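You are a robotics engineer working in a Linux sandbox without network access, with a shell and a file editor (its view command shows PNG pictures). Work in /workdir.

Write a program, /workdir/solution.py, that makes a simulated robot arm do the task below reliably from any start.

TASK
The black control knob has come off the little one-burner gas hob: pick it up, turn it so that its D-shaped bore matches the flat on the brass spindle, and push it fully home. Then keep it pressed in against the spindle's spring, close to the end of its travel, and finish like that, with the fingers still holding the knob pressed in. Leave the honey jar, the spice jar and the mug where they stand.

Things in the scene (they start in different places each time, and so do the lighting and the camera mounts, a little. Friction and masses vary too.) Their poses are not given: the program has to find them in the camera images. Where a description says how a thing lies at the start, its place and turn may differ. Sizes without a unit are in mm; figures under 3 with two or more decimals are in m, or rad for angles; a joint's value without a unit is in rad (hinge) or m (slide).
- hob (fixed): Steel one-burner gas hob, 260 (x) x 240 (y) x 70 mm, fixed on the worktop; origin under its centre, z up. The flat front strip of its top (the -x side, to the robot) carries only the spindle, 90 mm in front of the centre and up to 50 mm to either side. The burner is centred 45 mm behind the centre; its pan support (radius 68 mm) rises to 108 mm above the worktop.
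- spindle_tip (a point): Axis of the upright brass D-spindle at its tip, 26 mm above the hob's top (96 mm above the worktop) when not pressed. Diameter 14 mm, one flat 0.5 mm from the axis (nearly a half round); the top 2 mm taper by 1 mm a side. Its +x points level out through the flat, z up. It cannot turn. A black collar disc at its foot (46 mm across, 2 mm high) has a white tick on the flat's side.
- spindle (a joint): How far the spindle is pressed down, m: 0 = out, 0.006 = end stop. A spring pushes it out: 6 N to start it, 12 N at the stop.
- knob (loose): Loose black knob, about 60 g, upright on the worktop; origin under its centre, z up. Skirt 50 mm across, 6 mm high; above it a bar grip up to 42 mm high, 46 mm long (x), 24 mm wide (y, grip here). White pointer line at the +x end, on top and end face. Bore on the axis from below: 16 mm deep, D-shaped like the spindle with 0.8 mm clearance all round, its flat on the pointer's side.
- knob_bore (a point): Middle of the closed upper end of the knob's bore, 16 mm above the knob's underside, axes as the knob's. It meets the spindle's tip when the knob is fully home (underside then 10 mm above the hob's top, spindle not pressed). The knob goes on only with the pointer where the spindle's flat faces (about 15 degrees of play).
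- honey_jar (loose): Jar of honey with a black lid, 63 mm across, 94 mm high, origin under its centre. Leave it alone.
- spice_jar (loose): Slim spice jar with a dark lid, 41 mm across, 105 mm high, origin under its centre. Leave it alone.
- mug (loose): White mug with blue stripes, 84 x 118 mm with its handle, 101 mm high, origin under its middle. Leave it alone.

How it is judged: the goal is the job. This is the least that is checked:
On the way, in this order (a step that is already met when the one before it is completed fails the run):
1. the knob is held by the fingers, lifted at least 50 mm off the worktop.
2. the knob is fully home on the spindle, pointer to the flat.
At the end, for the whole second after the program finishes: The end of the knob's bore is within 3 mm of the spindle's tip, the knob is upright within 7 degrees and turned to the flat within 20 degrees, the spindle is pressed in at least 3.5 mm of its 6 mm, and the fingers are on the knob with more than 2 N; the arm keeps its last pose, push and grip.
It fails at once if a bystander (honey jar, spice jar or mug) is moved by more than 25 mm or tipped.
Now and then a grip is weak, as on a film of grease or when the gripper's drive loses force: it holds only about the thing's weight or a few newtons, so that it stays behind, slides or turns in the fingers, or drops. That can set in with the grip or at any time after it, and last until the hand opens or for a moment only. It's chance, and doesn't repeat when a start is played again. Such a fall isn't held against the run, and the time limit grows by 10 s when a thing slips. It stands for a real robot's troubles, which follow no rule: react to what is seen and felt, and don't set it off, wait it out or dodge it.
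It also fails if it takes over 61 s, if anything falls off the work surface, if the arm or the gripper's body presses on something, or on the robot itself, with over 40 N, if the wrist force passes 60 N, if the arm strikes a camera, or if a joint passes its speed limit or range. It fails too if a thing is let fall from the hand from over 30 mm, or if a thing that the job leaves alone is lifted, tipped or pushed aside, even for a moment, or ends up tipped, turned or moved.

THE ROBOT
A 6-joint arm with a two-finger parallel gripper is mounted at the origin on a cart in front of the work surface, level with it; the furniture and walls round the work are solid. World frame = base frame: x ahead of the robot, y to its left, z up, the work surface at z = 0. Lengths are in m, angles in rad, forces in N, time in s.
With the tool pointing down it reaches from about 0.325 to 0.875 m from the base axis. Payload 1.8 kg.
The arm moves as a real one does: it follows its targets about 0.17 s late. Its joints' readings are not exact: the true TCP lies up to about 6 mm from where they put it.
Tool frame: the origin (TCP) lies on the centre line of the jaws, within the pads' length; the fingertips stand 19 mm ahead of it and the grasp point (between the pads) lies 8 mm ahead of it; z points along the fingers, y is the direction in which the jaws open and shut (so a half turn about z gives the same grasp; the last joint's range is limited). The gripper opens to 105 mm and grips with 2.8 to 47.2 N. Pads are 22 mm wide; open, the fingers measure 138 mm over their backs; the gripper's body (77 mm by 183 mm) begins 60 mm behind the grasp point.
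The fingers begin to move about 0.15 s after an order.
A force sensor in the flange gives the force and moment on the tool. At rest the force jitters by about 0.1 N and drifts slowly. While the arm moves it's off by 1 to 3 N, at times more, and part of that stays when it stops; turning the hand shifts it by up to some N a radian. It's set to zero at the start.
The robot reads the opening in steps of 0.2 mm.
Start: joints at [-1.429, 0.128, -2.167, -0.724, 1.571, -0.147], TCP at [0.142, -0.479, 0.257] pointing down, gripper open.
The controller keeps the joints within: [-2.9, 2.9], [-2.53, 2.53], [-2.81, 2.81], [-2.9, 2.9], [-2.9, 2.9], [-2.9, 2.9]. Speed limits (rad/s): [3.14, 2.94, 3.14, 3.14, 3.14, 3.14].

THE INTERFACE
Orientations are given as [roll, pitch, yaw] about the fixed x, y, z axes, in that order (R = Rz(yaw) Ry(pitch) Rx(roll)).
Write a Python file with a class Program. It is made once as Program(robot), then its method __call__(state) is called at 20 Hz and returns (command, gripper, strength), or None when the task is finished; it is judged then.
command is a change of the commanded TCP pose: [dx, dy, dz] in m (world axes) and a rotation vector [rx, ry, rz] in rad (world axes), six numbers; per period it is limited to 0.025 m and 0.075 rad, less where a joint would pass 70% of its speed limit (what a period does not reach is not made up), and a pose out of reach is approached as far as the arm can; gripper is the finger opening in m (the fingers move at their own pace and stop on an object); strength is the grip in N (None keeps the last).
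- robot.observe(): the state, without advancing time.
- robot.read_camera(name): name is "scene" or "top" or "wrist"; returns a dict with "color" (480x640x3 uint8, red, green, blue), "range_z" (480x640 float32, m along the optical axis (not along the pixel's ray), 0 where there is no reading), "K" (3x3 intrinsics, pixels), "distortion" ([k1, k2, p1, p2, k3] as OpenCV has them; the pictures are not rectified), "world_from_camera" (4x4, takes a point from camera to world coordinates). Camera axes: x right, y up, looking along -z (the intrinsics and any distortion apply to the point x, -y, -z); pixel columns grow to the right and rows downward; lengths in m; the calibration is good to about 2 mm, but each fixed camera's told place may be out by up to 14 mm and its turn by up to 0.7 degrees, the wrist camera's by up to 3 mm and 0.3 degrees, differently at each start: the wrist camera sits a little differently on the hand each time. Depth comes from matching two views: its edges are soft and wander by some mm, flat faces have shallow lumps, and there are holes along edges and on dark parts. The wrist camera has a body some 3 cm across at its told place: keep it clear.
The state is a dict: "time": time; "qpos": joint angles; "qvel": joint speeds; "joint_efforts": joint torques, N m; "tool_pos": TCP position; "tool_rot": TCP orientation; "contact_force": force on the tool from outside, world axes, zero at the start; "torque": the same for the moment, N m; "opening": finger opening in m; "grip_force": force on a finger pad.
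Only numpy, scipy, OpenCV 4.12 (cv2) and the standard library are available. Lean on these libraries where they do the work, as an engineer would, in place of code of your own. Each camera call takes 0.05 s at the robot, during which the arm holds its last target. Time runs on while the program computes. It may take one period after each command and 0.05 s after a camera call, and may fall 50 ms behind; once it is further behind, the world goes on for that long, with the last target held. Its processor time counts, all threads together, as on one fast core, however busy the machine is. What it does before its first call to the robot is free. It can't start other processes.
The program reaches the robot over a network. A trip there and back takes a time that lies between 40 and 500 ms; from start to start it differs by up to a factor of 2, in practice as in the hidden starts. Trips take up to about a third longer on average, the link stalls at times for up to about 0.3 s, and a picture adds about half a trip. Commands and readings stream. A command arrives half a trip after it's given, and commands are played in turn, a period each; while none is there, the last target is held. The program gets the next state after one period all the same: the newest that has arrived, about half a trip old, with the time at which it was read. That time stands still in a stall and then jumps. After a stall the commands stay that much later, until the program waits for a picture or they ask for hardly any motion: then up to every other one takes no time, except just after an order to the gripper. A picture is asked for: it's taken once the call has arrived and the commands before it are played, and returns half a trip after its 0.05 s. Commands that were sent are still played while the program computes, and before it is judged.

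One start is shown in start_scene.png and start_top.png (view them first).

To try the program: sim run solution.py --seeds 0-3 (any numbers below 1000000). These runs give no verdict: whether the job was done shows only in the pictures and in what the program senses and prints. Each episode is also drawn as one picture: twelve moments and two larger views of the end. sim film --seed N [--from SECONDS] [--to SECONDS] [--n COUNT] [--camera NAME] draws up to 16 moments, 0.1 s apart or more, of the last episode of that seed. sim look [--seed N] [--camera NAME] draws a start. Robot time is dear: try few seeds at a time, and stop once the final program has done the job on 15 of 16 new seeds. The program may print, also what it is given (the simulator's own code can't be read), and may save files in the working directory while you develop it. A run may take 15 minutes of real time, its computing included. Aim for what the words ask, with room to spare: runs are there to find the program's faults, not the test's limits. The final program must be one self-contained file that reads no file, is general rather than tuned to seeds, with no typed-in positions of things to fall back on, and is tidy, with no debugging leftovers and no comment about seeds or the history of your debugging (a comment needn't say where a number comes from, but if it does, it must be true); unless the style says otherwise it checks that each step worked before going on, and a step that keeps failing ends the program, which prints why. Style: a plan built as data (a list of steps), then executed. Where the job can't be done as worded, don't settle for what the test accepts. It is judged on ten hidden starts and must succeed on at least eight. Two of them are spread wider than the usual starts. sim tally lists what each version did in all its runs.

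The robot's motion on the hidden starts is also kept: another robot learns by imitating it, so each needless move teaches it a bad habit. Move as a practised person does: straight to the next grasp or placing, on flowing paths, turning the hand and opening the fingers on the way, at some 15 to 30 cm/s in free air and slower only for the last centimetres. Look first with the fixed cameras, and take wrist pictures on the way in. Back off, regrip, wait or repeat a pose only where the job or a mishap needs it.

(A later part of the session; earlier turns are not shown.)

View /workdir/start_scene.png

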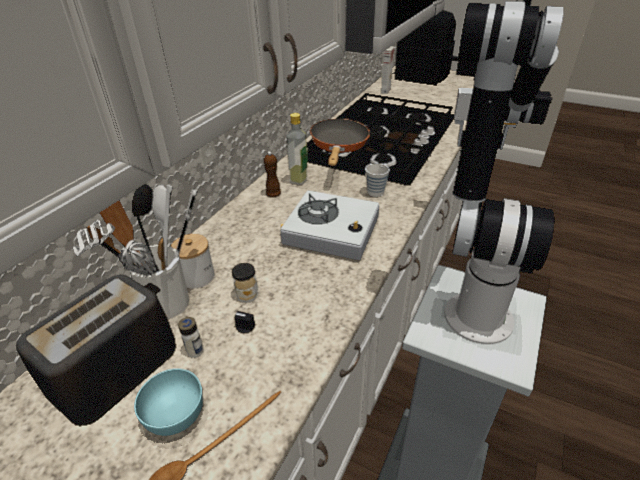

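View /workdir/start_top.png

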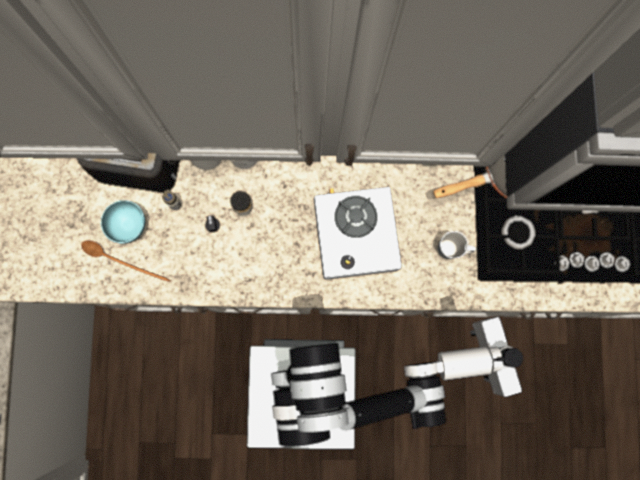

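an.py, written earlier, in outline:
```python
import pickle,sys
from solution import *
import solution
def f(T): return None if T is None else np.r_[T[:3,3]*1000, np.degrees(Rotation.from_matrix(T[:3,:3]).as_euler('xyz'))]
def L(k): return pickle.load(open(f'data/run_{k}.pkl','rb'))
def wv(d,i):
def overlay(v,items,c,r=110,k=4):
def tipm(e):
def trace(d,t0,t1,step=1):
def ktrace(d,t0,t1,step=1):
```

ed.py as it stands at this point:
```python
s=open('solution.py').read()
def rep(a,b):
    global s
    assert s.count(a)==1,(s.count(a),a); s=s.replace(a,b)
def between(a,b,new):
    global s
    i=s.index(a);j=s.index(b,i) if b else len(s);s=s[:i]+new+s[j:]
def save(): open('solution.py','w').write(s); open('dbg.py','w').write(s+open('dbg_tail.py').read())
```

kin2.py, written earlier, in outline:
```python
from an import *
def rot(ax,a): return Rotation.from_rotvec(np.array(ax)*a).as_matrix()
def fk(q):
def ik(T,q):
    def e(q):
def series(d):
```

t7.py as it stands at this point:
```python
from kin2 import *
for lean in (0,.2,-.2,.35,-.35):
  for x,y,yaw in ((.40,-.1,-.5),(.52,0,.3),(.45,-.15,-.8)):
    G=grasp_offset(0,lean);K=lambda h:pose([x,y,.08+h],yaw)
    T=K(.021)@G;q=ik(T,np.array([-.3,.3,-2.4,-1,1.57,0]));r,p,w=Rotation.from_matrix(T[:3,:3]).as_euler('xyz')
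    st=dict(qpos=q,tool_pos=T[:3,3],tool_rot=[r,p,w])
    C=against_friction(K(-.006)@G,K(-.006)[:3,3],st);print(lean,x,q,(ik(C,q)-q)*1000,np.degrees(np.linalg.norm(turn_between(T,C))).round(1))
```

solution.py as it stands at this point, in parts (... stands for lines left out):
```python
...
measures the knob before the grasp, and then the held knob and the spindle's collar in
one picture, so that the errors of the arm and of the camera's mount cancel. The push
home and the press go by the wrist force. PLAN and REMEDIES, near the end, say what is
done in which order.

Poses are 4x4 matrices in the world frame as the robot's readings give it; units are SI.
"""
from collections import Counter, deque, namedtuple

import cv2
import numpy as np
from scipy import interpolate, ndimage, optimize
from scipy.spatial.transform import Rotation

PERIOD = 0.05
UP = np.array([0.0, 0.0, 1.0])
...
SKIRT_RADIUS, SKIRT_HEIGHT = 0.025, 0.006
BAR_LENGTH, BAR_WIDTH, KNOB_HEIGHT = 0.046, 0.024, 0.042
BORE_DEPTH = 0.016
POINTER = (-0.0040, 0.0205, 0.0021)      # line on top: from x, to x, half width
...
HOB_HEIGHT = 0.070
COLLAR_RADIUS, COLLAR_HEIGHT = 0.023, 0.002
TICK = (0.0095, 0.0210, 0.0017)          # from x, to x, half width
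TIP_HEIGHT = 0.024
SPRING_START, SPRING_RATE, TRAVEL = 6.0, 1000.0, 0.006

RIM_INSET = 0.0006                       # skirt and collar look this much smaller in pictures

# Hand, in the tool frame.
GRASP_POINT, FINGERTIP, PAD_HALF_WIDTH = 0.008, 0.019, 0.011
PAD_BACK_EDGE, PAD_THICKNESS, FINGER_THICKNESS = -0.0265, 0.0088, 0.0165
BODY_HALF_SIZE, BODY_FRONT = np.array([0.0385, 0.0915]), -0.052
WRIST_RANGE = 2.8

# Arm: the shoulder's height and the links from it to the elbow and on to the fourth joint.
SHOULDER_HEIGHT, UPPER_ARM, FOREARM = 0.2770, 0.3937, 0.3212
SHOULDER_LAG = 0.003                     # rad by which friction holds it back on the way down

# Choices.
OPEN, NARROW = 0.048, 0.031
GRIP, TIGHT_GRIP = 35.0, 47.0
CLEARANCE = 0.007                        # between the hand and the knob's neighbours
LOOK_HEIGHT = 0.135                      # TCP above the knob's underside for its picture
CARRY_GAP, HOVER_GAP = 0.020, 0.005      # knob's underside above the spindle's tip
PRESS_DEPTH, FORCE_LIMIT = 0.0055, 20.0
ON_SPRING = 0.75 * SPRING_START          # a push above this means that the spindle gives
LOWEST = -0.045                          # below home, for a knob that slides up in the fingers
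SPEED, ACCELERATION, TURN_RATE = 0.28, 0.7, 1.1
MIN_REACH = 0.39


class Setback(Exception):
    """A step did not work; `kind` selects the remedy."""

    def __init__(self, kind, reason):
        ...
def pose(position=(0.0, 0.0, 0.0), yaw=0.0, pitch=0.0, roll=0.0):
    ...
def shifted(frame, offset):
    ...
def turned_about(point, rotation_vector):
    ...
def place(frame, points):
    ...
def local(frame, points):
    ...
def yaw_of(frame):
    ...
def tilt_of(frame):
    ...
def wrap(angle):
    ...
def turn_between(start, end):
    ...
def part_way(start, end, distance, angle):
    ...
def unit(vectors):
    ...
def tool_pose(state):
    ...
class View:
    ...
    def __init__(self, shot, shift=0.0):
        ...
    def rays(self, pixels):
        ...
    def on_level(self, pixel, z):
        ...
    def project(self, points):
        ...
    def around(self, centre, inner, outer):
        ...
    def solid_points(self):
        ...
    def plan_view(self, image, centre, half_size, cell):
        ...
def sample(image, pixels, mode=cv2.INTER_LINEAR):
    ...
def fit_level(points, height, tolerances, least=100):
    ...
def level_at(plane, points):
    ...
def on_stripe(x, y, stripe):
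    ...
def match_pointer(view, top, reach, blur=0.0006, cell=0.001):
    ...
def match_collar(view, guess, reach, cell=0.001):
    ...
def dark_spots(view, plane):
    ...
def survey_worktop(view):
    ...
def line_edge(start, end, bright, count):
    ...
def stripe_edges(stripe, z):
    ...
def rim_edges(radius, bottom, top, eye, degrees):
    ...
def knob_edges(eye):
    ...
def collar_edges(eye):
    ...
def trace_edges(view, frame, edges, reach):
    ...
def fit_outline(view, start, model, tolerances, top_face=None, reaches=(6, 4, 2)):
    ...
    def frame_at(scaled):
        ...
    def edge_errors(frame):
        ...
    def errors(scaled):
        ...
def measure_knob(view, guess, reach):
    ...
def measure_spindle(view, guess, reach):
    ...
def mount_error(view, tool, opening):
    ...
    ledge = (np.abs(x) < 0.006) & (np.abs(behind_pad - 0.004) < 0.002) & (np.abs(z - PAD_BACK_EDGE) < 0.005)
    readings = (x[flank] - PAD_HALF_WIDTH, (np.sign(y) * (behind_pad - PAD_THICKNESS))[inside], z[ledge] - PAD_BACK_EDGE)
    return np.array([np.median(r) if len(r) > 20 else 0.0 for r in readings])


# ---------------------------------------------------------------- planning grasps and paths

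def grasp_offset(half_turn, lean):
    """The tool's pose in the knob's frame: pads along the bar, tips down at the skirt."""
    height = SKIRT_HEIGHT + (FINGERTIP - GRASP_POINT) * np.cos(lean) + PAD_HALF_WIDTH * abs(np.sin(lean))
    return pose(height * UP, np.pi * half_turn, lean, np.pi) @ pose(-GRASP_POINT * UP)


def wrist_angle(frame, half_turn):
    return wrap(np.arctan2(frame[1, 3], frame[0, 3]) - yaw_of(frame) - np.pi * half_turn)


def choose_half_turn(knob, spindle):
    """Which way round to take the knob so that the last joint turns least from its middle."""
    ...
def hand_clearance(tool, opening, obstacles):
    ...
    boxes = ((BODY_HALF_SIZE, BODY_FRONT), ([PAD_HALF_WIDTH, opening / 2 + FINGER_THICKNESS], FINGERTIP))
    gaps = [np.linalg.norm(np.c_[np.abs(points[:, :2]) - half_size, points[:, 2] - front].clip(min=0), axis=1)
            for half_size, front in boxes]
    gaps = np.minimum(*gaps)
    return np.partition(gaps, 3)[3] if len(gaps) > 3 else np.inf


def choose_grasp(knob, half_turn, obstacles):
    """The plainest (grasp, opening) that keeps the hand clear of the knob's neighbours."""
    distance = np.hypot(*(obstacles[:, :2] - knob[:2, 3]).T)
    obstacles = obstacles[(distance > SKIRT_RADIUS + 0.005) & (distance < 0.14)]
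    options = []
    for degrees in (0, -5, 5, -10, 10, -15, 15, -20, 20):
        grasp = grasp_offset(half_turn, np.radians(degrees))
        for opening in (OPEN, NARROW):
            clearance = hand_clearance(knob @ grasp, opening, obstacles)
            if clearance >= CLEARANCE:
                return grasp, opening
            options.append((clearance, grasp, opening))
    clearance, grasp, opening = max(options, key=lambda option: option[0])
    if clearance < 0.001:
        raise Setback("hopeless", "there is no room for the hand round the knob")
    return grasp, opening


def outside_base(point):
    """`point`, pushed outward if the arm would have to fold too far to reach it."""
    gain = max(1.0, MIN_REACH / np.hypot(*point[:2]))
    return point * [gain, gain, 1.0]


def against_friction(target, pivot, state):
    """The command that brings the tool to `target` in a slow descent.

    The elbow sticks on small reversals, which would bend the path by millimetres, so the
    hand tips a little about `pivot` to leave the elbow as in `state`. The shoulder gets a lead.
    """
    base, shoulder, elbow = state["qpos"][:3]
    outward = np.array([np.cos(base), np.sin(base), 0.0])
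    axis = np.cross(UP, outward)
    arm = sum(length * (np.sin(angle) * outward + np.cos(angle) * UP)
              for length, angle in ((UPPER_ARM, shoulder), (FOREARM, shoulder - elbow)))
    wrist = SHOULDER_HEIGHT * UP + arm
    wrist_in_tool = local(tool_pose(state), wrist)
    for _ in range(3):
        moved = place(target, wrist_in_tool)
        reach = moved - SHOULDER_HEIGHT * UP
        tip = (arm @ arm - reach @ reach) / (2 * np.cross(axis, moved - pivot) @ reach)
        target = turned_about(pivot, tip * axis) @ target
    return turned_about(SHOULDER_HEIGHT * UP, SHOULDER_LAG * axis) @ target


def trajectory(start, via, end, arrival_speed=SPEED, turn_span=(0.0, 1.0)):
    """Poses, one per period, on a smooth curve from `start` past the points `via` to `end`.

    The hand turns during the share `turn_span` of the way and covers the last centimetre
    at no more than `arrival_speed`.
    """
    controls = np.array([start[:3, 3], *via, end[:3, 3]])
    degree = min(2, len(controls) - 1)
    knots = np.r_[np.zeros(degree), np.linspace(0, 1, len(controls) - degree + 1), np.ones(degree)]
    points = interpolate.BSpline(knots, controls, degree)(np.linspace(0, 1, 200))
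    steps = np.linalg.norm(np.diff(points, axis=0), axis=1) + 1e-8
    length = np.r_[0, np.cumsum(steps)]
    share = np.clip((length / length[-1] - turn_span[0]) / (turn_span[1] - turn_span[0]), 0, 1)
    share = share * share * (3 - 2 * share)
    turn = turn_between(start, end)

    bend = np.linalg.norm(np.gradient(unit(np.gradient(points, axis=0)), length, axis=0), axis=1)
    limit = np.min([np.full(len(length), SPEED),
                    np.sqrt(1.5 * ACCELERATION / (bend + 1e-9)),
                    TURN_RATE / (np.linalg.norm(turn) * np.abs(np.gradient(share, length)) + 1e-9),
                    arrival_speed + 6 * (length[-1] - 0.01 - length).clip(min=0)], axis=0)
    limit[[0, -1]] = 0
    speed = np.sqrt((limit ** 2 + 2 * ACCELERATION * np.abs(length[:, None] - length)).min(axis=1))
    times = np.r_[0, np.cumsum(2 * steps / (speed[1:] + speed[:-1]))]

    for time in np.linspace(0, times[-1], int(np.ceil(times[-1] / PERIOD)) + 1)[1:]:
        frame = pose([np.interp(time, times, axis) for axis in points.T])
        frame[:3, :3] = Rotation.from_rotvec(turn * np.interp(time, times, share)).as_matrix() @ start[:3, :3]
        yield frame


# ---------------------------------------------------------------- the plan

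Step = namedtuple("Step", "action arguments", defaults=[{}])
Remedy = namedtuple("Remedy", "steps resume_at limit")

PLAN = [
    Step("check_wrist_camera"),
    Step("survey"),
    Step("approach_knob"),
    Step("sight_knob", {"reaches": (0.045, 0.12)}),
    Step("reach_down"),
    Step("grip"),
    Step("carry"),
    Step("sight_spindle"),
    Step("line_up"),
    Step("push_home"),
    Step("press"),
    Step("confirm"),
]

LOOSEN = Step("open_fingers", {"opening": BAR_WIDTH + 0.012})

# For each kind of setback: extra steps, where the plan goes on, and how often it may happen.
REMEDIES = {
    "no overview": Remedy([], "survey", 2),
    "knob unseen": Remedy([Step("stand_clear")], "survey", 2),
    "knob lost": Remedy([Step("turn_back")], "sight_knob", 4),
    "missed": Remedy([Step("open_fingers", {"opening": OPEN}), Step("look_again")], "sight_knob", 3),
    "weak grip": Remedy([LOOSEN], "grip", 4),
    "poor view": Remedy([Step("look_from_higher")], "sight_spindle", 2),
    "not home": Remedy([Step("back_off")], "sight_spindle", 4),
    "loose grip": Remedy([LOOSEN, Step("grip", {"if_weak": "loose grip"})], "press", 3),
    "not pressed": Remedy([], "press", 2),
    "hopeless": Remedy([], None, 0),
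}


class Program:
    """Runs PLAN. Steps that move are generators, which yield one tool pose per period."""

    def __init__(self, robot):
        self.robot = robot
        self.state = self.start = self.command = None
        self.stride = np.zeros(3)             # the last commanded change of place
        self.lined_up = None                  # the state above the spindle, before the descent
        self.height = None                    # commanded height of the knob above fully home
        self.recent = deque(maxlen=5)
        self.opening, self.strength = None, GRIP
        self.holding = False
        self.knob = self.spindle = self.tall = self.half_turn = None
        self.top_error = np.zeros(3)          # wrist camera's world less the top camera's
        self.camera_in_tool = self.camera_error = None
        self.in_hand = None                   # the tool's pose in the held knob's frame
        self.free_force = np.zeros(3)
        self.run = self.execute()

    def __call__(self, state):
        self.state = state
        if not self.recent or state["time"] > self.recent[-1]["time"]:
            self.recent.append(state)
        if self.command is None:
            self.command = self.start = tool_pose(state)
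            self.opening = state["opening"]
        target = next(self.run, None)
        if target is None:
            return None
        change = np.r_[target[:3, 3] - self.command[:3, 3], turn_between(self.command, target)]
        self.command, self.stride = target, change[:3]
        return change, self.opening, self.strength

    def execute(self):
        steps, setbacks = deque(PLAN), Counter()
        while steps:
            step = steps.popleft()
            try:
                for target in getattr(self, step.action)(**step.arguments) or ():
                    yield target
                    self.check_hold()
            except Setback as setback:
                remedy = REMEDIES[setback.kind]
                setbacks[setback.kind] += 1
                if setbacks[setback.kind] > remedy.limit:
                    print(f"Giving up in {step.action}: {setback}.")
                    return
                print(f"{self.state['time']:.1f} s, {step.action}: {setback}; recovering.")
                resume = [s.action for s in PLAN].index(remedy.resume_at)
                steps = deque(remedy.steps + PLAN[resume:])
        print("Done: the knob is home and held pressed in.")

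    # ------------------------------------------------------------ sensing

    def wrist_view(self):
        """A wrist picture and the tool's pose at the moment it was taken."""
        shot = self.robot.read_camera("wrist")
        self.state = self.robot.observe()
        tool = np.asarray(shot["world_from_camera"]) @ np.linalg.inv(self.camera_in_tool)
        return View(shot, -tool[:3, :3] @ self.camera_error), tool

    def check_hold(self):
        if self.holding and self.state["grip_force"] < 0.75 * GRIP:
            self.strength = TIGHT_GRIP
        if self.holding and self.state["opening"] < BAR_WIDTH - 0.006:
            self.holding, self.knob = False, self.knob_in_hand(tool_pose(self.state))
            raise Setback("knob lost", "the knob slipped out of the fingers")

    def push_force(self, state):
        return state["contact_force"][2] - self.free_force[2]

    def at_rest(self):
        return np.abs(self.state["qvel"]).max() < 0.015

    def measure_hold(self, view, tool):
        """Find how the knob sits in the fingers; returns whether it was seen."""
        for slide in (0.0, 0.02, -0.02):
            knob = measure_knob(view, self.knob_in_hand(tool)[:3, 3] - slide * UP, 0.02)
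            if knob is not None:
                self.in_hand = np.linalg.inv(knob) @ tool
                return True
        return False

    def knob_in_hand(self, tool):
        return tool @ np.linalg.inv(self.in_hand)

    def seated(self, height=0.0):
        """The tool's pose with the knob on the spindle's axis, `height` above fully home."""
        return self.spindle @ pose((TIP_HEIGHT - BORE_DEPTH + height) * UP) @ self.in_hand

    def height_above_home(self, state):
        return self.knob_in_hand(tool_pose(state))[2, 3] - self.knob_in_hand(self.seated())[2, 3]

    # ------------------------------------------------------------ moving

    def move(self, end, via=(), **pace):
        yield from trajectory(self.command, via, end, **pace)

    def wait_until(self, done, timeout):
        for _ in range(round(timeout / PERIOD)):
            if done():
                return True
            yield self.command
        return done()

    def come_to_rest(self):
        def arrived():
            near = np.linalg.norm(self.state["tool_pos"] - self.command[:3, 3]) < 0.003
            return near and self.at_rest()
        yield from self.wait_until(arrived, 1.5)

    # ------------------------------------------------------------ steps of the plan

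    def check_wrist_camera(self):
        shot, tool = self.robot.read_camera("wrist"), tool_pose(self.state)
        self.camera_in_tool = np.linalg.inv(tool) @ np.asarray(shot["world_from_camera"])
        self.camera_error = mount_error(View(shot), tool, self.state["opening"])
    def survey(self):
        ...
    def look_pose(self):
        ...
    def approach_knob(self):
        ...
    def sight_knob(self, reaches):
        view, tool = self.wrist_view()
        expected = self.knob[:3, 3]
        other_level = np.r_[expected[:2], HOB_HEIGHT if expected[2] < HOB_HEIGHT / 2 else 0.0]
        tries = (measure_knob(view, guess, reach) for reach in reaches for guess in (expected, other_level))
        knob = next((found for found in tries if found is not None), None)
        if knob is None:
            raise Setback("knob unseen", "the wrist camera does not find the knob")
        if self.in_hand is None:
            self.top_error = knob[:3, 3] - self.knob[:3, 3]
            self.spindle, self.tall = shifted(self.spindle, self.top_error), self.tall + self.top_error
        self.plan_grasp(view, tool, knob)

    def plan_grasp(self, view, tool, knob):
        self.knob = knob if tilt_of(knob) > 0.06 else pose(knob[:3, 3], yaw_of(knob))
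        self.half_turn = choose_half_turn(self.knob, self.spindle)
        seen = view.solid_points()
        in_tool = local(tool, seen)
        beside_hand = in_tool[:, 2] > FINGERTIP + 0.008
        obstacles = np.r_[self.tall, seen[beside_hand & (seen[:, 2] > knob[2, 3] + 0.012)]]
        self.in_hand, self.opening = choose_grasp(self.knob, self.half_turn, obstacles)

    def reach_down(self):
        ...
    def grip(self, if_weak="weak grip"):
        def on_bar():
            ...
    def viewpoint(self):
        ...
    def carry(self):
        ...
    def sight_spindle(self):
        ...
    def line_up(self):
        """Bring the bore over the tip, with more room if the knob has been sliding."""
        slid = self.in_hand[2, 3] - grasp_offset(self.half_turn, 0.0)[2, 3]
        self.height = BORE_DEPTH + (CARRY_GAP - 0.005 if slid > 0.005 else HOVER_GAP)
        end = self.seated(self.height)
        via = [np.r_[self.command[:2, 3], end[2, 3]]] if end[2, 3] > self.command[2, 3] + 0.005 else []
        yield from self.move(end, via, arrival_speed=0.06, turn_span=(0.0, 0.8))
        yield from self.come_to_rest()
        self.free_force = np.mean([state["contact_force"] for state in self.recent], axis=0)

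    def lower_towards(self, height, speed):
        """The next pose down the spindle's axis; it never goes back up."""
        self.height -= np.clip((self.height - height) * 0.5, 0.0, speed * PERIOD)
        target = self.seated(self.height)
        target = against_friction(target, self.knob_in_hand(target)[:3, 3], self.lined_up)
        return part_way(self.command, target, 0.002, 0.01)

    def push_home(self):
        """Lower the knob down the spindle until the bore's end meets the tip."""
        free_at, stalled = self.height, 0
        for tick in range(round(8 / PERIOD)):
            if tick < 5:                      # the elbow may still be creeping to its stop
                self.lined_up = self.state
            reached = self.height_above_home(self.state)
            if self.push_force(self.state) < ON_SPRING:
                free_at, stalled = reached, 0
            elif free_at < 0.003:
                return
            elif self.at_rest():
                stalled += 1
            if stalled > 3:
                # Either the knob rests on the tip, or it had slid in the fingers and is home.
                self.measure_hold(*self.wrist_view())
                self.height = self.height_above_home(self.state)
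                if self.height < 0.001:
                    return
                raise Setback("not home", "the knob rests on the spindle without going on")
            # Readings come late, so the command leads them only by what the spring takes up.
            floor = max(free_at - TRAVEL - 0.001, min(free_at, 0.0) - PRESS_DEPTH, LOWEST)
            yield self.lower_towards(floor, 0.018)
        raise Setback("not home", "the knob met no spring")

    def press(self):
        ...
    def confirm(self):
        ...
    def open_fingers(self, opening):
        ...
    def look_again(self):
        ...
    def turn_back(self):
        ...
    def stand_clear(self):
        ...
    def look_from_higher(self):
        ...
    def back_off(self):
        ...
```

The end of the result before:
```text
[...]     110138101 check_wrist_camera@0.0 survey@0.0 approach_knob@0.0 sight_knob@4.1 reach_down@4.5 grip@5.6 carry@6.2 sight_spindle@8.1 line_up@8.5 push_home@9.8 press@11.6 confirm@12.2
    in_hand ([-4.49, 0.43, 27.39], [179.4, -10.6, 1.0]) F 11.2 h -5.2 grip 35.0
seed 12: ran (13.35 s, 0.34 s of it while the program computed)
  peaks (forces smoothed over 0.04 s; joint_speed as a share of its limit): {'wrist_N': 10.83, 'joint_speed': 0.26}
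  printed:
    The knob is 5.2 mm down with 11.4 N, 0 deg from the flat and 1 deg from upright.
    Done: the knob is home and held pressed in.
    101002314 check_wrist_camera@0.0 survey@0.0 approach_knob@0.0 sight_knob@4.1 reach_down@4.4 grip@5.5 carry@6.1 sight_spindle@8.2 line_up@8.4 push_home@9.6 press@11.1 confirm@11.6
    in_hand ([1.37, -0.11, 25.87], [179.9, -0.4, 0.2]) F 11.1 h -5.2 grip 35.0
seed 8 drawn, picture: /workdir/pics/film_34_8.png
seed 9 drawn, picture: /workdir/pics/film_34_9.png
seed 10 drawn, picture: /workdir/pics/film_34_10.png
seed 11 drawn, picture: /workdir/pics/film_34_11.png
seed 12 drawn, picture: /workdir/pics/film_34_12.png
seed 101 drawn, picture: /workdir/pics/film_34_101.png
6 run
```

```bash
cd /workdir; cat > t8.py <<'E'
from an import *
ims=[]
for k in (101191085,110138101,111100521):
    d=L(k);K=[e for e in d['ev'] if e[0]=='reach_down'][0][2];k0,_,tall=survey_worktop(View(d['shots'][1][2]));tall=tall+K[:3,3]-k0[:3,3]
    v,t=wv(d,2);s=v.solid_points();s=s[(local(t,s)[:,2]>.027)&(s[:,2]>.012)]
    im=np.zeros((600,600,3),np.uint8)
    for P,c,r in ((s[s[:,2]<.077],(90,90,90),0),(s[s[:,2]>.077],(0,255,0),0),(tall,(0,0,255),2)):
        for p in local(K,P): cv2.circle(im,(int(300-p[1]*2000),int(300-p[0]*2000)),r,c,-1)
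    cv2.rectangle(im,(300-183,300-77),(300+183,300+77),(255,255,255));ims.append(im)
    print(f(K),f([e for e in d['ev'] if e[0]=='reach_down'][0][4]))
cv2.imwrite('a.png',np.hstack(ims))
d=L(101191085);ktrace(d,8.6,18.5,4)
for k in (101191085,110138101):
    d=L(k);l=max(d['log'],key=lambda l:abs(l[1]['qvel']).max());print(l[0],l[1]['time'],l[1]['qvel'],l[1]['qpos'],min(l[1]['qpos'][2] for l in d['log']))
for k in (101191085,100675961): print([(round(l[1]['time'],2),round(l[1]['grip_force'],1)) for l in L(k)['log'] if 6.3<l[1]['time'] and l[1]['grip_force']<33][:30])
E
python3 t8.py
```

View /workdir/a.png

```text
[536.31 229.93  -2.44   0.     0.    25.64] [ -2.07   0.    27.2  180.   -15.     0.  ]
[538.07 267.9   -3.55   0.     0.    19.6 ] [ -1.39   0.    26.62 180.   -10.     0.  ]
[532.16 361.93  -2.45   0.     0.    24.38] [  0.    0.   25.5 180.    0.    0. ]
line_ 8.85 [-19.67  27.64  29.99] [-29.2   41.96  30.42] [ 0.03  0.23 -0.2 ] -2561.8 23.7 47.0
line_ 9.05 [-6.78  9.3  30.92] [-29.16  41.32  30.39] [ 0.12  0.31 -0.68] -2562.3 23.7 47.0
line_ 9.26 [-0.46  0.63 31.  ] [-25.19  29.19  31.42] [-0.02 -0.28 -0.37] -2553.6 23.7 47.0
line_ 9.46 [ 0.  0. 31.] [-10.59  11.4   35.38] [ 0.42 -0.36  0.11] -2523.2 23.7 47.0
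line_ 9.66 [ 0.  0. 31.] [-2.26  1.74 35.97] [ 0.19 -0.04 -0.15] -2505.9 23.7 47.0
line_ 9.85 [ 0.  0. 31.] [-0.15 -0.33 36.27] [-0.39 -0.11  0.27] -2501.5 23.7 47.0
line_ 10.06 [ 0.  0. 31.] [ 0.13 -0.29 36.34] [-0.01 -0.   -0.09] -2500.7 23.7 47.0
line_ 10.26 [ 0.  0. 31.] [ 0.23 -0.28 36.37] [-0.13  0.04  0.02] -2500.4 23.7 47.0
line_ 10.46 [ 0.  0. 31.] [ 0.28 -0.27 36.4 ] [0.03 0.14 0.04] -2500.3 23.7 47.0
line_ 10.66 [ 0.  0. 31.] [ 0.28 -0.27 36.4 ] [0.08 0.12 0.12] -2500.3 23.7 47.0
push_ 10.86 [-0.16 -0.02 30.27] [ 0.28 -0.27 36.4 ] [-0.01 -0.01  0.14] -2500.3 23.7 47.0
push_ 11.06 [-0.51 -0.05 28.02] [ 0.28 -0.28 36.39] [0.08 0.3  0.21] -2500.3 23.7 47.0
push_ 11.26 [-0.51 -0.05 26.57] [-0.89 -0.55 33.06] [-0.29 -0.36  0.11] -2495.3 23.7 47.0
push_ 11.46 [-0.52 -0.05 23.84] [-0.37 -1.01 32.16] [-0.09  0.03  0.7 ] -2483.4 23.7 47.0
push_ 11.66 [-0.52 -0.05 23.84] [-0.15 -0.99 32.67] [ 0.18 -0.22  0.  ] -2482.3 23.7 47.0
push_ 11.86 [-0.52 -0.05 22.77] [-0.46 -1.03 30.59] [-0.38 -0.17  0.51] -2482.3 23.7 47.0
push_ 12.06 [-0.53 -0.06 20.78] [-0.42 -1.02 28.92] [-0.03 -0.    0.57] -2482.3 23.7 47.0
push_ 12.26 [-0.53 -0.06 20.22] [-0.03 -0.99 28.41] [0.03 0.15 0.56] -2482.3 23.7 47.0
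push_ 12.46 [-0.54 -0.06 18.11] [-0.12 -1.01 25.96] [0.13 0.09 0.4 ] -2482.3 23.7 47.0
push_ 12.66 [-0.54 -0.06 17.16] [ 0.11 -0.95 25.5 ] [-0.05  0.31  0.31] -2482.3 23.7 47.0
push_ 12.86 [-0.54 -0.06 15.93] [ 0.25 -0.96 23.85] [-0.21  0.17  0.53] -2482.3 23.7 47.0
push_ 13.06 [-0.55 -0.06 14.18] [ 0.19 -0.98 22.32] [-0.11  0.12 -0.06] -2482.3 23.7 47.0
push_ 13.26 [-0.55 -0.06 13.54] [ 0.48 -0.95 21.74] [-0.35  0.16  0.36] -2482.3 23.7 47.0
push_ 13.46 [-0.56 -0.06 11.74] [ 0.37 -0.94 19.67] [ 0.07 -0.04  0.4 ] -2482.3 23.7 47.0
push_ 13.66 [-0.56 -0.06 10.78] [ 0.54 -0.92 19.08] [0.07 0.18 0.18] -2482.2 23.7 47.0
push_ 13.86 [-0.56 -0.06  9.64] [ 0.66 -0.91 17.64] [-0.24 -0.2   0.33] -2482.3 23.7 47.0
push_ 14.06 [-0.57 -0.06  8.05] [ 0.6  -0.91 16.21] [ 0.17  0.16 -0.34] -2482.2 23.7 47.0
push_ 14.26 [-0.57 -0.06  7.38] [ 0.87 -0.89 15.58] [-0.3   0.17  0.42] -2482.2 23.7 47.0
push_ 14.45 [-0.58 -0.06  5.35] [-0.37 -0.67 13.26] [0.15 0.05 0.07] -2484.3 23.7 47.0
push_ 14.66 [-0.58 -0.06  4.26] [-0.39 -0.2  12.54] [-0.27 -0.51  0.14] -2484.5 23.7 47.0
push_ 14.86 [-0.58 -0.06  2.92] [-0.43 -0.21 10.82] [-0.23 -0.04  0.24] -2484.8 23.7 47.0
push_ 15.06 [-0.59 -0.06  1.08] [-0.58 -0.24  9.19] [-0.21 -0.19  0.42] -2485.0 23.7 47.0
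push_ 15.26 [-0.59 -0.06  0.28] [-0.33 -0.19  8.44] [0.16 0.11 0.84] -2485.1 23.7 47.0
push_ 15.46 [-0.6  -0.06 -1.69] [-0.57 -0.23  6.22] [-0.15  0.11  0.16] -2485.4 23.7 47.0
push_ 15.66 [-0.6  -0.06 -2.82] [-0.45 -0.21  5.44] [-0.36  0.2   0.3 ] -2485.5 23.7 47.0
push_ 15.85 [-0.6  -0.06 -4.13] [-0.44 -0.21  3.85] [-0.05 -0.16  0.41] -2485.8 23.7 47.0
push_ 16.05 [-0.61 -0.06 -5.94] [-0.59 -0.23  2.18] [ 0.1  -0.24  0.11] -2486.0 23.7 47.0
push_ 16.25 [-0.61 -0.06 -6.73] [-0.36 -0.2   1.4 ] [ 0.07 -0.32  0.16] -2486.1 23.7 47.0
press 16.46 [-0.61 -0.06 -7.33] [-0.1  -0.17 -0.2 ] [-1.    0.07  5.75] -2486.3 23.7 47.0
press 16.66 [-0.61 -0.06 -7.63] [ 0.04 -0.17 -0.87] [-1.33 -0.23  6.24] -2486.3 23.7 47.0
press 16.86 [-0.61 -0.06 -7.8 ] [ 0.2  -0.15 -1.28] [-1.58  0.02  6.78] -2486.3 23.7 47.0
press 17.06 [-0.61 -0.06 -7.83] [ 0.22 -0.15 -1.75] [-1.6  -0.16  7.19] -2486.3 23.7 47.0
press 17.26 [-0.61 -0.06 -7.83] [ 0.27 -0.16 -1.83] [-1.45 -0.01  7.52] -2486.3 23.7 47.0
press 17.46 [-0.62 -0.06 -8.58] [ 0.28 -0.14 -1.91] [-1.76  0.08  7.67] -2486.3 23.7 47.0
press 17.65 [ -0.63  -0.07 -11.35] [ 0.28 -0.13 -1.89] [-1.8  -0.27  7.7 ] -2486.3 23.7 47.0
press 17.86 [ -0.63  -0.07 -11.78] [ 0.53 -0.11 -2.05] [-2.78 -0.31  7.73] -2486.3 23.7 47.0
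press 18.06 [ -0.63  -0.07 -11.99] [ 0.6  -0.11 -4.63] [-4.14 -0.85  9.98] -2486.3 23.7 47.0
press 18.26 [ -0.63  -0.07 -12.07] [ 0.67 -0.09 -5.51] [-5.34 -0.94 11.02] -2486.3 23.7 47.0
reach_down 5.4333 [-0.    0.83 -0.41 -1.98  0.13  0.22] [ 0.27  0.69 -2.12 -1.38  1.59 -0.22] -2.6255258615997628
reach_down 5.2833 [-0.    0.89 -0.19 -1.61  0.   -0.1 ] [ 0.34  0.7  -2.06 -1.32  1.57  0.01] -2.6678726488093676
[(7.78, 7.7), (7.83, 5.6)]
[(8.31, 14.8), (8.36, 6.3)]
```

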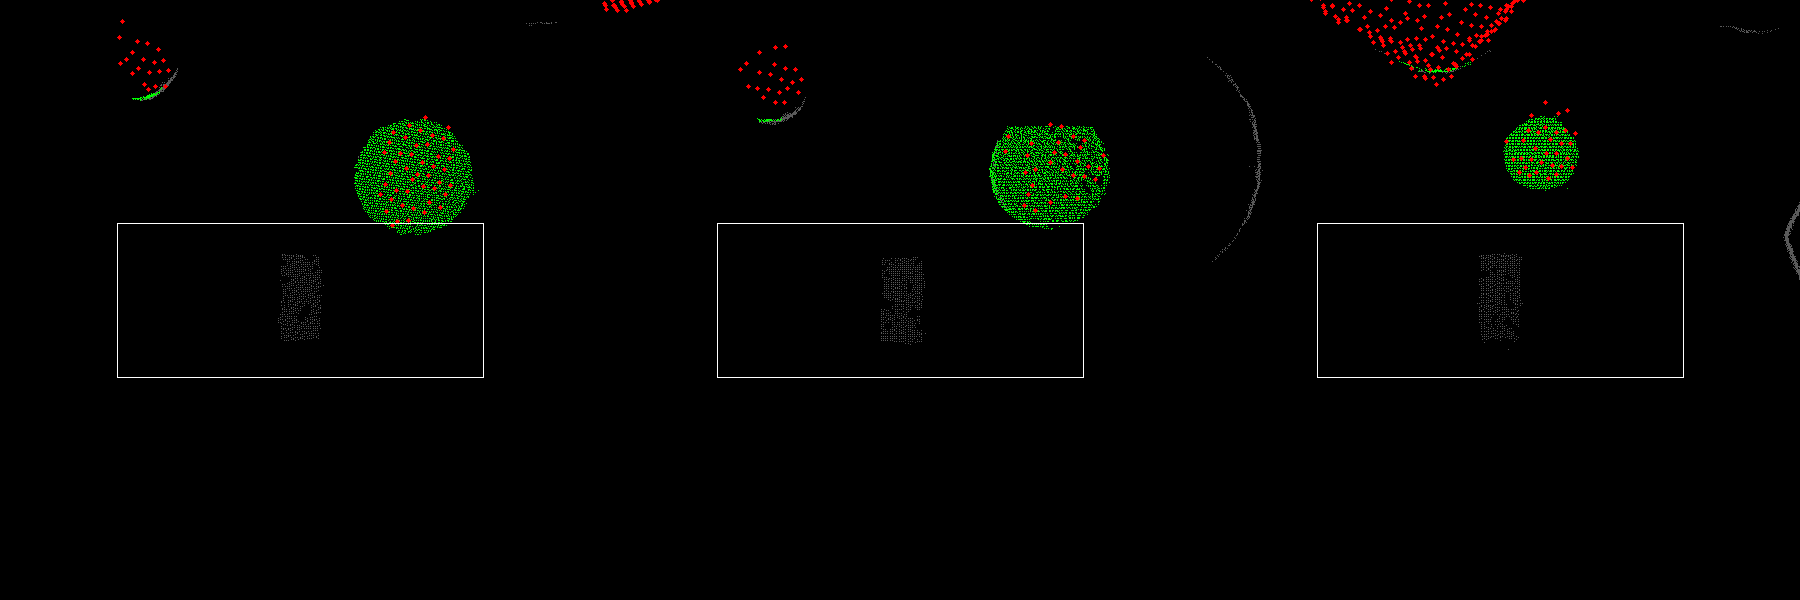

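```bash
cd /workdir; python3 - <<'E'
from ed import *
between("WRIST_RANGE = 2.8","# Choices.",'''
# Arm: link lengths from the base outward, and the sideways step at the shoulder.
SHOULDER_HEIGHT, UPPER_ARM, FOREARM, WRIST_LINK, HAND_LENGTH = 0.27699, 0.39367, 0.32117, 0.20375, 0.19718
SHOULDER_OFFSET = 0.0731
ELBOW_RANGE, WRIST_RANGE = 2.72, 2.8
SHOULDER_LAG = 0.003                     # rad by which friction holds it back on the way down

''')
rep("SPEED, ACCELERATION, TURN_RATE = 0.28, 0.7, 1.1","SPEED, ACCELERATION, TURN_RATE, JOINT_RATE = 0.28, 0.7, 1.1, 1.4")
between("def grasp_offset(","def wrist_angle(",'''def arm_angles(tools):
    """The first four joint angles for a tool pose, or for a stack of them."""
    pointing = tools[..., :3, 2]
    wrist = tools[..., :3, 3] - HAND_LENGTH * pointing
    radius = np.hypot(wrist[..., 0], wrist[..., 1])
    base = np.arctan2(wrist[..., 1], wrist[..., 0]) - np.arcsin(SHOULDER_OFFSET / radius)
    link = np.arctan2(-pointing[..., 2], -pointing[..., 0] * np.cos(base) - pointing[..., 1] * np.sin(base))
    out = np.sqrt(radius ** 2 - SHOULDER_OFFSET ** 2) - WRIST_LINK * np.sin(link)
    up = wrist[..., 2] - SHOULDER_HEIGHT + WRIST_LINK * np.cos(link)
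    elbow = -np.arccos(np.clip((out ** 2 + up ** 2 - UPPER_ARM ** 2 - FOREARM ** 2) / (2 * UPPER_ARM * FOREARM), -1, 1))
    shoulder = np.arctan2(out, up) + np.arctan2(FOREARM * np.sin(elbow), UPPER_ARM + FOREARM * np.cos(elbow))
    return np.stack([base, shoulder, elbow, np.pi - link - shoulder + elbow], axis=-1)


def seat(spindle, height=0.0):
    """The knob's pose on the spindle's axis, `height` above fully home."""
    return spindle @ pose((TIP_HEIGHT - BORE_DEPTH + height) * UP)


def grasp_offset(half_turn, along=0.0, lean=0.0):
    """The tool's pose in the knob's frame: pads on the bar's sides, tips down at the skirt."""
    height = SKIRT_HEIGHT + (FINGERTIP - GRASP_POINT) * np.cos(lean) + PAD_HALF_WIDTH * abs(np.sin(lean))
    return pose([along, 0.0, height], pitch=lean) @ pose(GRASP_POINT * UP, np.pi * half_turn, roll=np.pi)


''')
between("def choose_grasp(","def outside_base(",'''def choose_grasp(knob, spindle, half_turn, obstacles):
    """The plainest (grasp, opening) that keeps the hand clear of the knob's neighbours."""
    distance = np.hypot(*(obstacles[:, :2] - knob[:2, 3]).T)
    obstacles = obstacles[(distance > SKIRT_RADIUS + 0.005) & (distance < 0.14)]
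    options = []
    for (along, degrees), side, opening in product(DODGES, (-1, 1), (OPEN, NARROW)):
        grasp = grasp_offset(half_turn, side * along, side * np.radians(degrees))
        if degrees and min(arm_angles(frame @ grasp)[2] for frame in (knob, seat(spindle))) < -ELBOW_RANGE:
            continue
        clearance = hand_clearance(knob @ grasp, opening, obstacles)
        if clearance >= CLEARANCE:
            return grasp, opening
        options.append((clearance, grasp, opening))
    clearance, grasp, opening = max(options, key=lambda option: option[0])
    if clearance < 0.001:
        raise Setback("hopeless", "there is no room for the hand round the knob")
    return grasp, opening


''')
rep("choose_grasp(self.knob, self.half_turn","choose_grasp(self.knob, self.spindle, self.half_turn")
rep("from collections import Counter, deque, namedtuple\n","from collections import Counter, deque, namedtuple\nfrom itertools import product\n")
rep("LOOK_HEIGHT =","""# Ways to grasp beside a neighbour, plainest first: (shift along the bar, lean in degrees).
SIDESTEPS = ((0.0, 0), (0.004, 0), (0.008, 0), (0.008, 5), (0.011, 7), (0.011, 12), (0.011, 18))
LOOK_HEIGHT =""")
rep("product(DODGES","product(SIDESTEPS")
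rep("grasp_offset(self.half_turn, 0.0)","grasp_offset(self.half_turn)")
rep("return self.spindle @ pose((TIP_HEIGHT - BORE_DEPTH + height) * UP) @ self.in_hand","return seat(self.spindle, height) @ self.in_hand")
rep("self.knob_in_hand(self.seated())[2, 3]","seat(self.spindle)[2, 3]")
between("def against_friction(","def trajectory(",'''def against_friction(target, pivot, elbow):
    """The command that brings the tool to `target` in a slow descent.

    The elbow sticks on small reversals, which would bend the path by millimetres, so the
    hand tips a little about `pivot` to leave it at the angle `elbow`. The shoulder gets a lead.
    """
    base = arm_angles(target)[0]
    axis = np.array([-np.sin(base), np.cos(base), 0.0])
    now, tipped = (arm_angles(turned_about(pivot, tip * axis) @ target)[2] for tip in (0.0, 0.01))
    tip = np.clip(0.01 * (elbow - now) / (tipped - now), -0.05, 0.05)
    return turned_about(SHOULDER_HEIGHT * UP, SHOULDER_LAG * axis) @ turned_about(pivot, tip * axis) @ target


''')
rep("self.knob_in_hand(target)[:3, 3], self.lined_up)","self.knob_in_hand(target)[:3, 3], self.elbow)")
rep("self.lined_up = self.state",'self.elbow = self.state["qpos"][2]')
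rep("self.lined_up = None                  # the state above the spindle, before the descent","self.elbow = None                     # the elbow's angle, kept during the descent")
between("    bend = np.linalg.norm(","# ---------------------------------------------------------------- the plan",'''    def poses_at(distances):
        frames = np.tile(np.eye(4), (len(distances), 1, 1))
        frames[:, :3, 3] = interpolate.interp1d(length, points, axis=0)(distances)
        turns = Rotation.from_rotvec(np.interp(distances, length, share)[:, None] * turn)
        frames[:, :3, :3] = turns.as_matrix() @ start[:3, :3]
        return frames

    def rate(values):
        return np.linalg.norm(np.gradient(values, length, axis=0).reshape(len(length), -1), axis=1) + 1e-9

    limit = np.min([np.full(len(length), SPEED),
                    np.sqrt(1.5 * ACCELERATION / rate(unit(np.gradient(points, axis=0)))),
                    TURN_RATE / rate(share * np.linalg.norm(turn)),
                    JOINT_RATE / rate(arm_angles(poses_at(length))),
                    arrival_speed + 6 * (length[-1] - 0.01 - length).clip(min=0)], axis=0)
    limit[[0, -1]] = 0
    speed = np.sqrt((limit ** 2 + 2 * ACCELERATION * np.abs(length[:, None] - length)).min(axis=1))
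    times = np.r_[0, np.cumsum(2 * steps / (speed[1:] + speed[:-1]))]
    ticks = np.linspace(0, times[-1], int(np.ceil(times[-1] / PERIOD)) + 1)[1:]
    return poses_at(np.interp(ticks, times, length))


''')
between("    def come_to_rest(","    # ------------------------------------------------------------ steps of the plan",'''    def settle(self):
        """Wait for the arm to stand at the commanded pose; returns whether it does."""
        def arrived():
            return np.linalg.norm(self.state["tool_pos"] - self.command[:3, 3]) < 0.003 and self.at_rest()
        return (yield from self.wait_until(arrived, 1.5))

''')
rep('''        yield from self.come_to_rest()
''','''        if not (yield from self.settle()):
            self.command = tool_pose(self.state)
            raise Setback("not home", "the hand did not arrive above the spindle")
''')
rep('Remedy([Step("stand_clear")], "survey", 2)','Remedy([Step("stand_clear")], "survey", 1)')
rep('"the wrist camera does not find the knob")','"the wrist camera finds no upright knob")')
rep("JOINT_RATE = 0.28, 0.7, 1.1, 1.4","JOINT_RATE = 0.28, 0.7, 1.1, 1.7")
save()
E
cat > t7.py <<'E'
from kin2 import *
import time
d=L(101191085)
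print(max(abs(arm_angles(tool_pose(l[1]))-l[1]['qpos'][:4]).max() for l in d['log']))
for lean in (0,.2,-.2):
  for x,y,yaw in ((.40,-.1,-.5),(.52,0,.3)):
    G=grasp_offset(0,0,lean);K=lambda h:pose([x,y,.08+h],yaw)
    T=K(.021)@G;q=ik(T,np.array([-.3,.3,-2.4,-1,1.57,0]))
    C=against_friction(K(-.006)@G,K(-.006)[:3,3],q[2]);print(lean,x,q,(ik(C,q)-q)*1000,np.degrees(np.linalg.norm(turn_between(T,C))).round(1))
print(f(grasp_offset(1,-.008,-.1)),f(grasp_offset(0,-.008,-.1)))
a=pose([.5,.3,.135],.3,0,np.pi);t=time.process_time();P=trajectory(a,[],a);print(len(P),time.process_time()-t)
P=trajectory(a,[a[:3,3]],pose(a[:3,3],.9,0,np.pi));print(len(P))
E
python3 t7.py
sed -i 's/o=.03$/o=.0248/' inj_tail.py; . ./inj.sh; inj "'drop','carry',1,12" 101; inj "'drop','carry',.26,6" 11;  inj "'drop','line_up',1,6" 13
```

```text
1.5543122344752192e-15
0 0.4 [-0.42  0.39 -2.59 -1.41  1.57  0.08] [ -0.   117.65   0.07 -96.82  -0.     0.  ] 1.2
0 0.52 [-0.14  0.51 -2.25 -1.19  1.57 -0.44] [  0.    81.64   0.01 -66.67   0.     0.  ] 0.9
0.2 0.4 [-0.43  0.29 -2.42 -0.95  1.58  0.07] [ -0.    95.11   0.09 -66.3   -0.    -0.  ] 1.6
0.2 0.52 [-0.11  0.47 -2.09 -0.81  1.49 -0.4 ] [  0.    70.59   0.05 -49.38  -0.     0.  ] 1.2
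-0.2 0.4 [-0.41  0.63 -2.72 -1.98  1.55  0.08] [   0.    181.56    0.23 -189.03   -0.      0.  ] 0.4
-0.2 0.52 [-0.18  0.6  -2.38 -1.58  1.66 -0.47] [  -0.    103.93    0.03 -104.1     0.     -0.  ] 0.0
[ -8.8    0.    26.   180.     5.73 180.  ] [ -8.8    0.    26.   180.    -5.73   0.  ]
1 0.0019480410000000115
11
== 'drop','carry',1,12
seed 101: ran (18.29 s, 0.41 s of it while the program computed)
  peaks (forces smoothed over 0.04 s; joint_speed as a share of its limit): {'wrist_N': 11.71, 'joint_speed': 0.38}
  printed:
    inject 6.3333
    7.4 s, carry: the knob slipped out of the fingers; recovering.
    The knob is 5.4 mm down with 11.1 N, 0 deg from the flat and 0 deg from upright.
    Done: the knob is home and held pressed in.
    101191085 check_wrist_camera@0.0 survey@0.0 approach_knob@0.0 sight_knob@4.1 reach_down@4.7 grip@5.7 carry@6.3 turn_back@7.4 look_again@7.5 sight_knob@8.5 reach_down@8.9 grip@10.0 carry@10.6 sight_spindle@12.4 line_up@12.8 push_home@14.0 press@15.8 confirm@16.4
    in_hand ([6.35, -0.14, 28.15], [-179.9, -5.6, -0.2]) F 11.1 h -5.2 grip 35.0
seed 101 drawn, picture: /workdir/pics/film_35_101.png
== 'drop','carry',.26,6
seed 11: ran (18.83 s, 0.37 s of it while the program computed)
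  peaks (forces smoothed over 0.04 s; joint_speed as a share of its limit): {'wrist_N': 17.81, 'joint_speed': 0.46}
  printed:
    inject 6.9833
    7.7 s, carry: the knob slipped out of the fingers; recovering.
    The knob is 5.9 mm down with 13.3 N, 0 deg from the flat and 1 deg from upright.
    Done: the knob is home and held pressed in.
    110138101 check_wrist_camera@0.0 survey@0.0 approach_knob@0.0 sight_knob@4.2 reach_down@4.5 grip@5.6 carry@6.2 turn_back@7.7 look_again@7.9 sight_knob@8.9 reach_down@9.2 grip@11.1 carry@11.7 sight_spindle@13.1 line_up@13.4 push_home@14.7 press@16.4 confirm@17.0
    in_hand ([0.02, 0.54, 26.08], [179.3, -0.6, -0.1]) F 12.1 h -5.9 grip 35.0
seed 11 drawn, picture: /workdir/pics/film_36_11.png
== 'drop','line_up',1,6
seed 13: ran (6.12 s, 0.16 s of it while the program computed)
  peaks (forces smoothed over 0.04 s; joint_speed as a share of its limit): {'wrist_N': 0.68, 'joint_speed': 0.24}
  printed:
    Giving up in sight_knob: there is no room for the hand round the knob.
    116884201 check_wrist_camera@0.0 survey@0.0 approach_knob@0.0 sight_knob@4.3
    in_hand None F 0.1 h 0 grip 0.0
seed 13 drawn, picture: /workdir/pics/film_37_13.png
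```

```bash
cd /workdir; cat > t8.py <<'E'
from an import *
d=L(int(sys.argv[1]));k0,s0,tall=survey_worktop(View(d['shots'][1][2]))
v,t=wv(d,2);K=measure_knob(v,k0[:3,3],.045);tall=tall+K[:3,3]-k0[:3,3];print(f(K),f(k0),f(s0))
s=v.solid_points();s=s[(local(t,s)[:,2]>.027)&(s[:,2]>K[2,3]+.012)]
im=np.zeros((480,640,3),np.uint8)
for P,c,r in ((s[s[:,2]<.077],(255,190,90),1),(s[s[:,2]>.077],(0,255,0),0),(tall,(0,0,255),2)):
    for p in local(K,P): cv2.circle(im,(int(320-p[1]*2000),int(300-p[0]*2000)),r,c,-1)
cv2.rectangle(im,(320-183,300-77),(320+183,300+77),(255,255,255))
h=cv2.applyColorMap(np.clip((v.depth-.1)/.22*255,0,255).astype(np.uint8),cv2.COLORMAP_JET);h[v.depth==0]=0
cv2.imwrite('a.png',np.hstack([im,v.color[...,::-1],h]))
q=local(K,s);r=np.hypot(q[:,0],q[:,1]);print(q[(r>.03)&(r<.06)][:30]*1000)
E
python3 t8.py 116884201
```

View /workdir/a.png

```text
[546.66 313.04  -3.56  -0.17   0.06  18.95] [563.76 319.93  -0.     0.     0.    18.  ] [498.1   24.99  72.     0.     0.   -42.  ]
[]
[ WARN:0@0.395] global loadsave.cpp:1063 imwrite_ Unsupported depth image for selected encoder is fallbacked to CV_8U.
```

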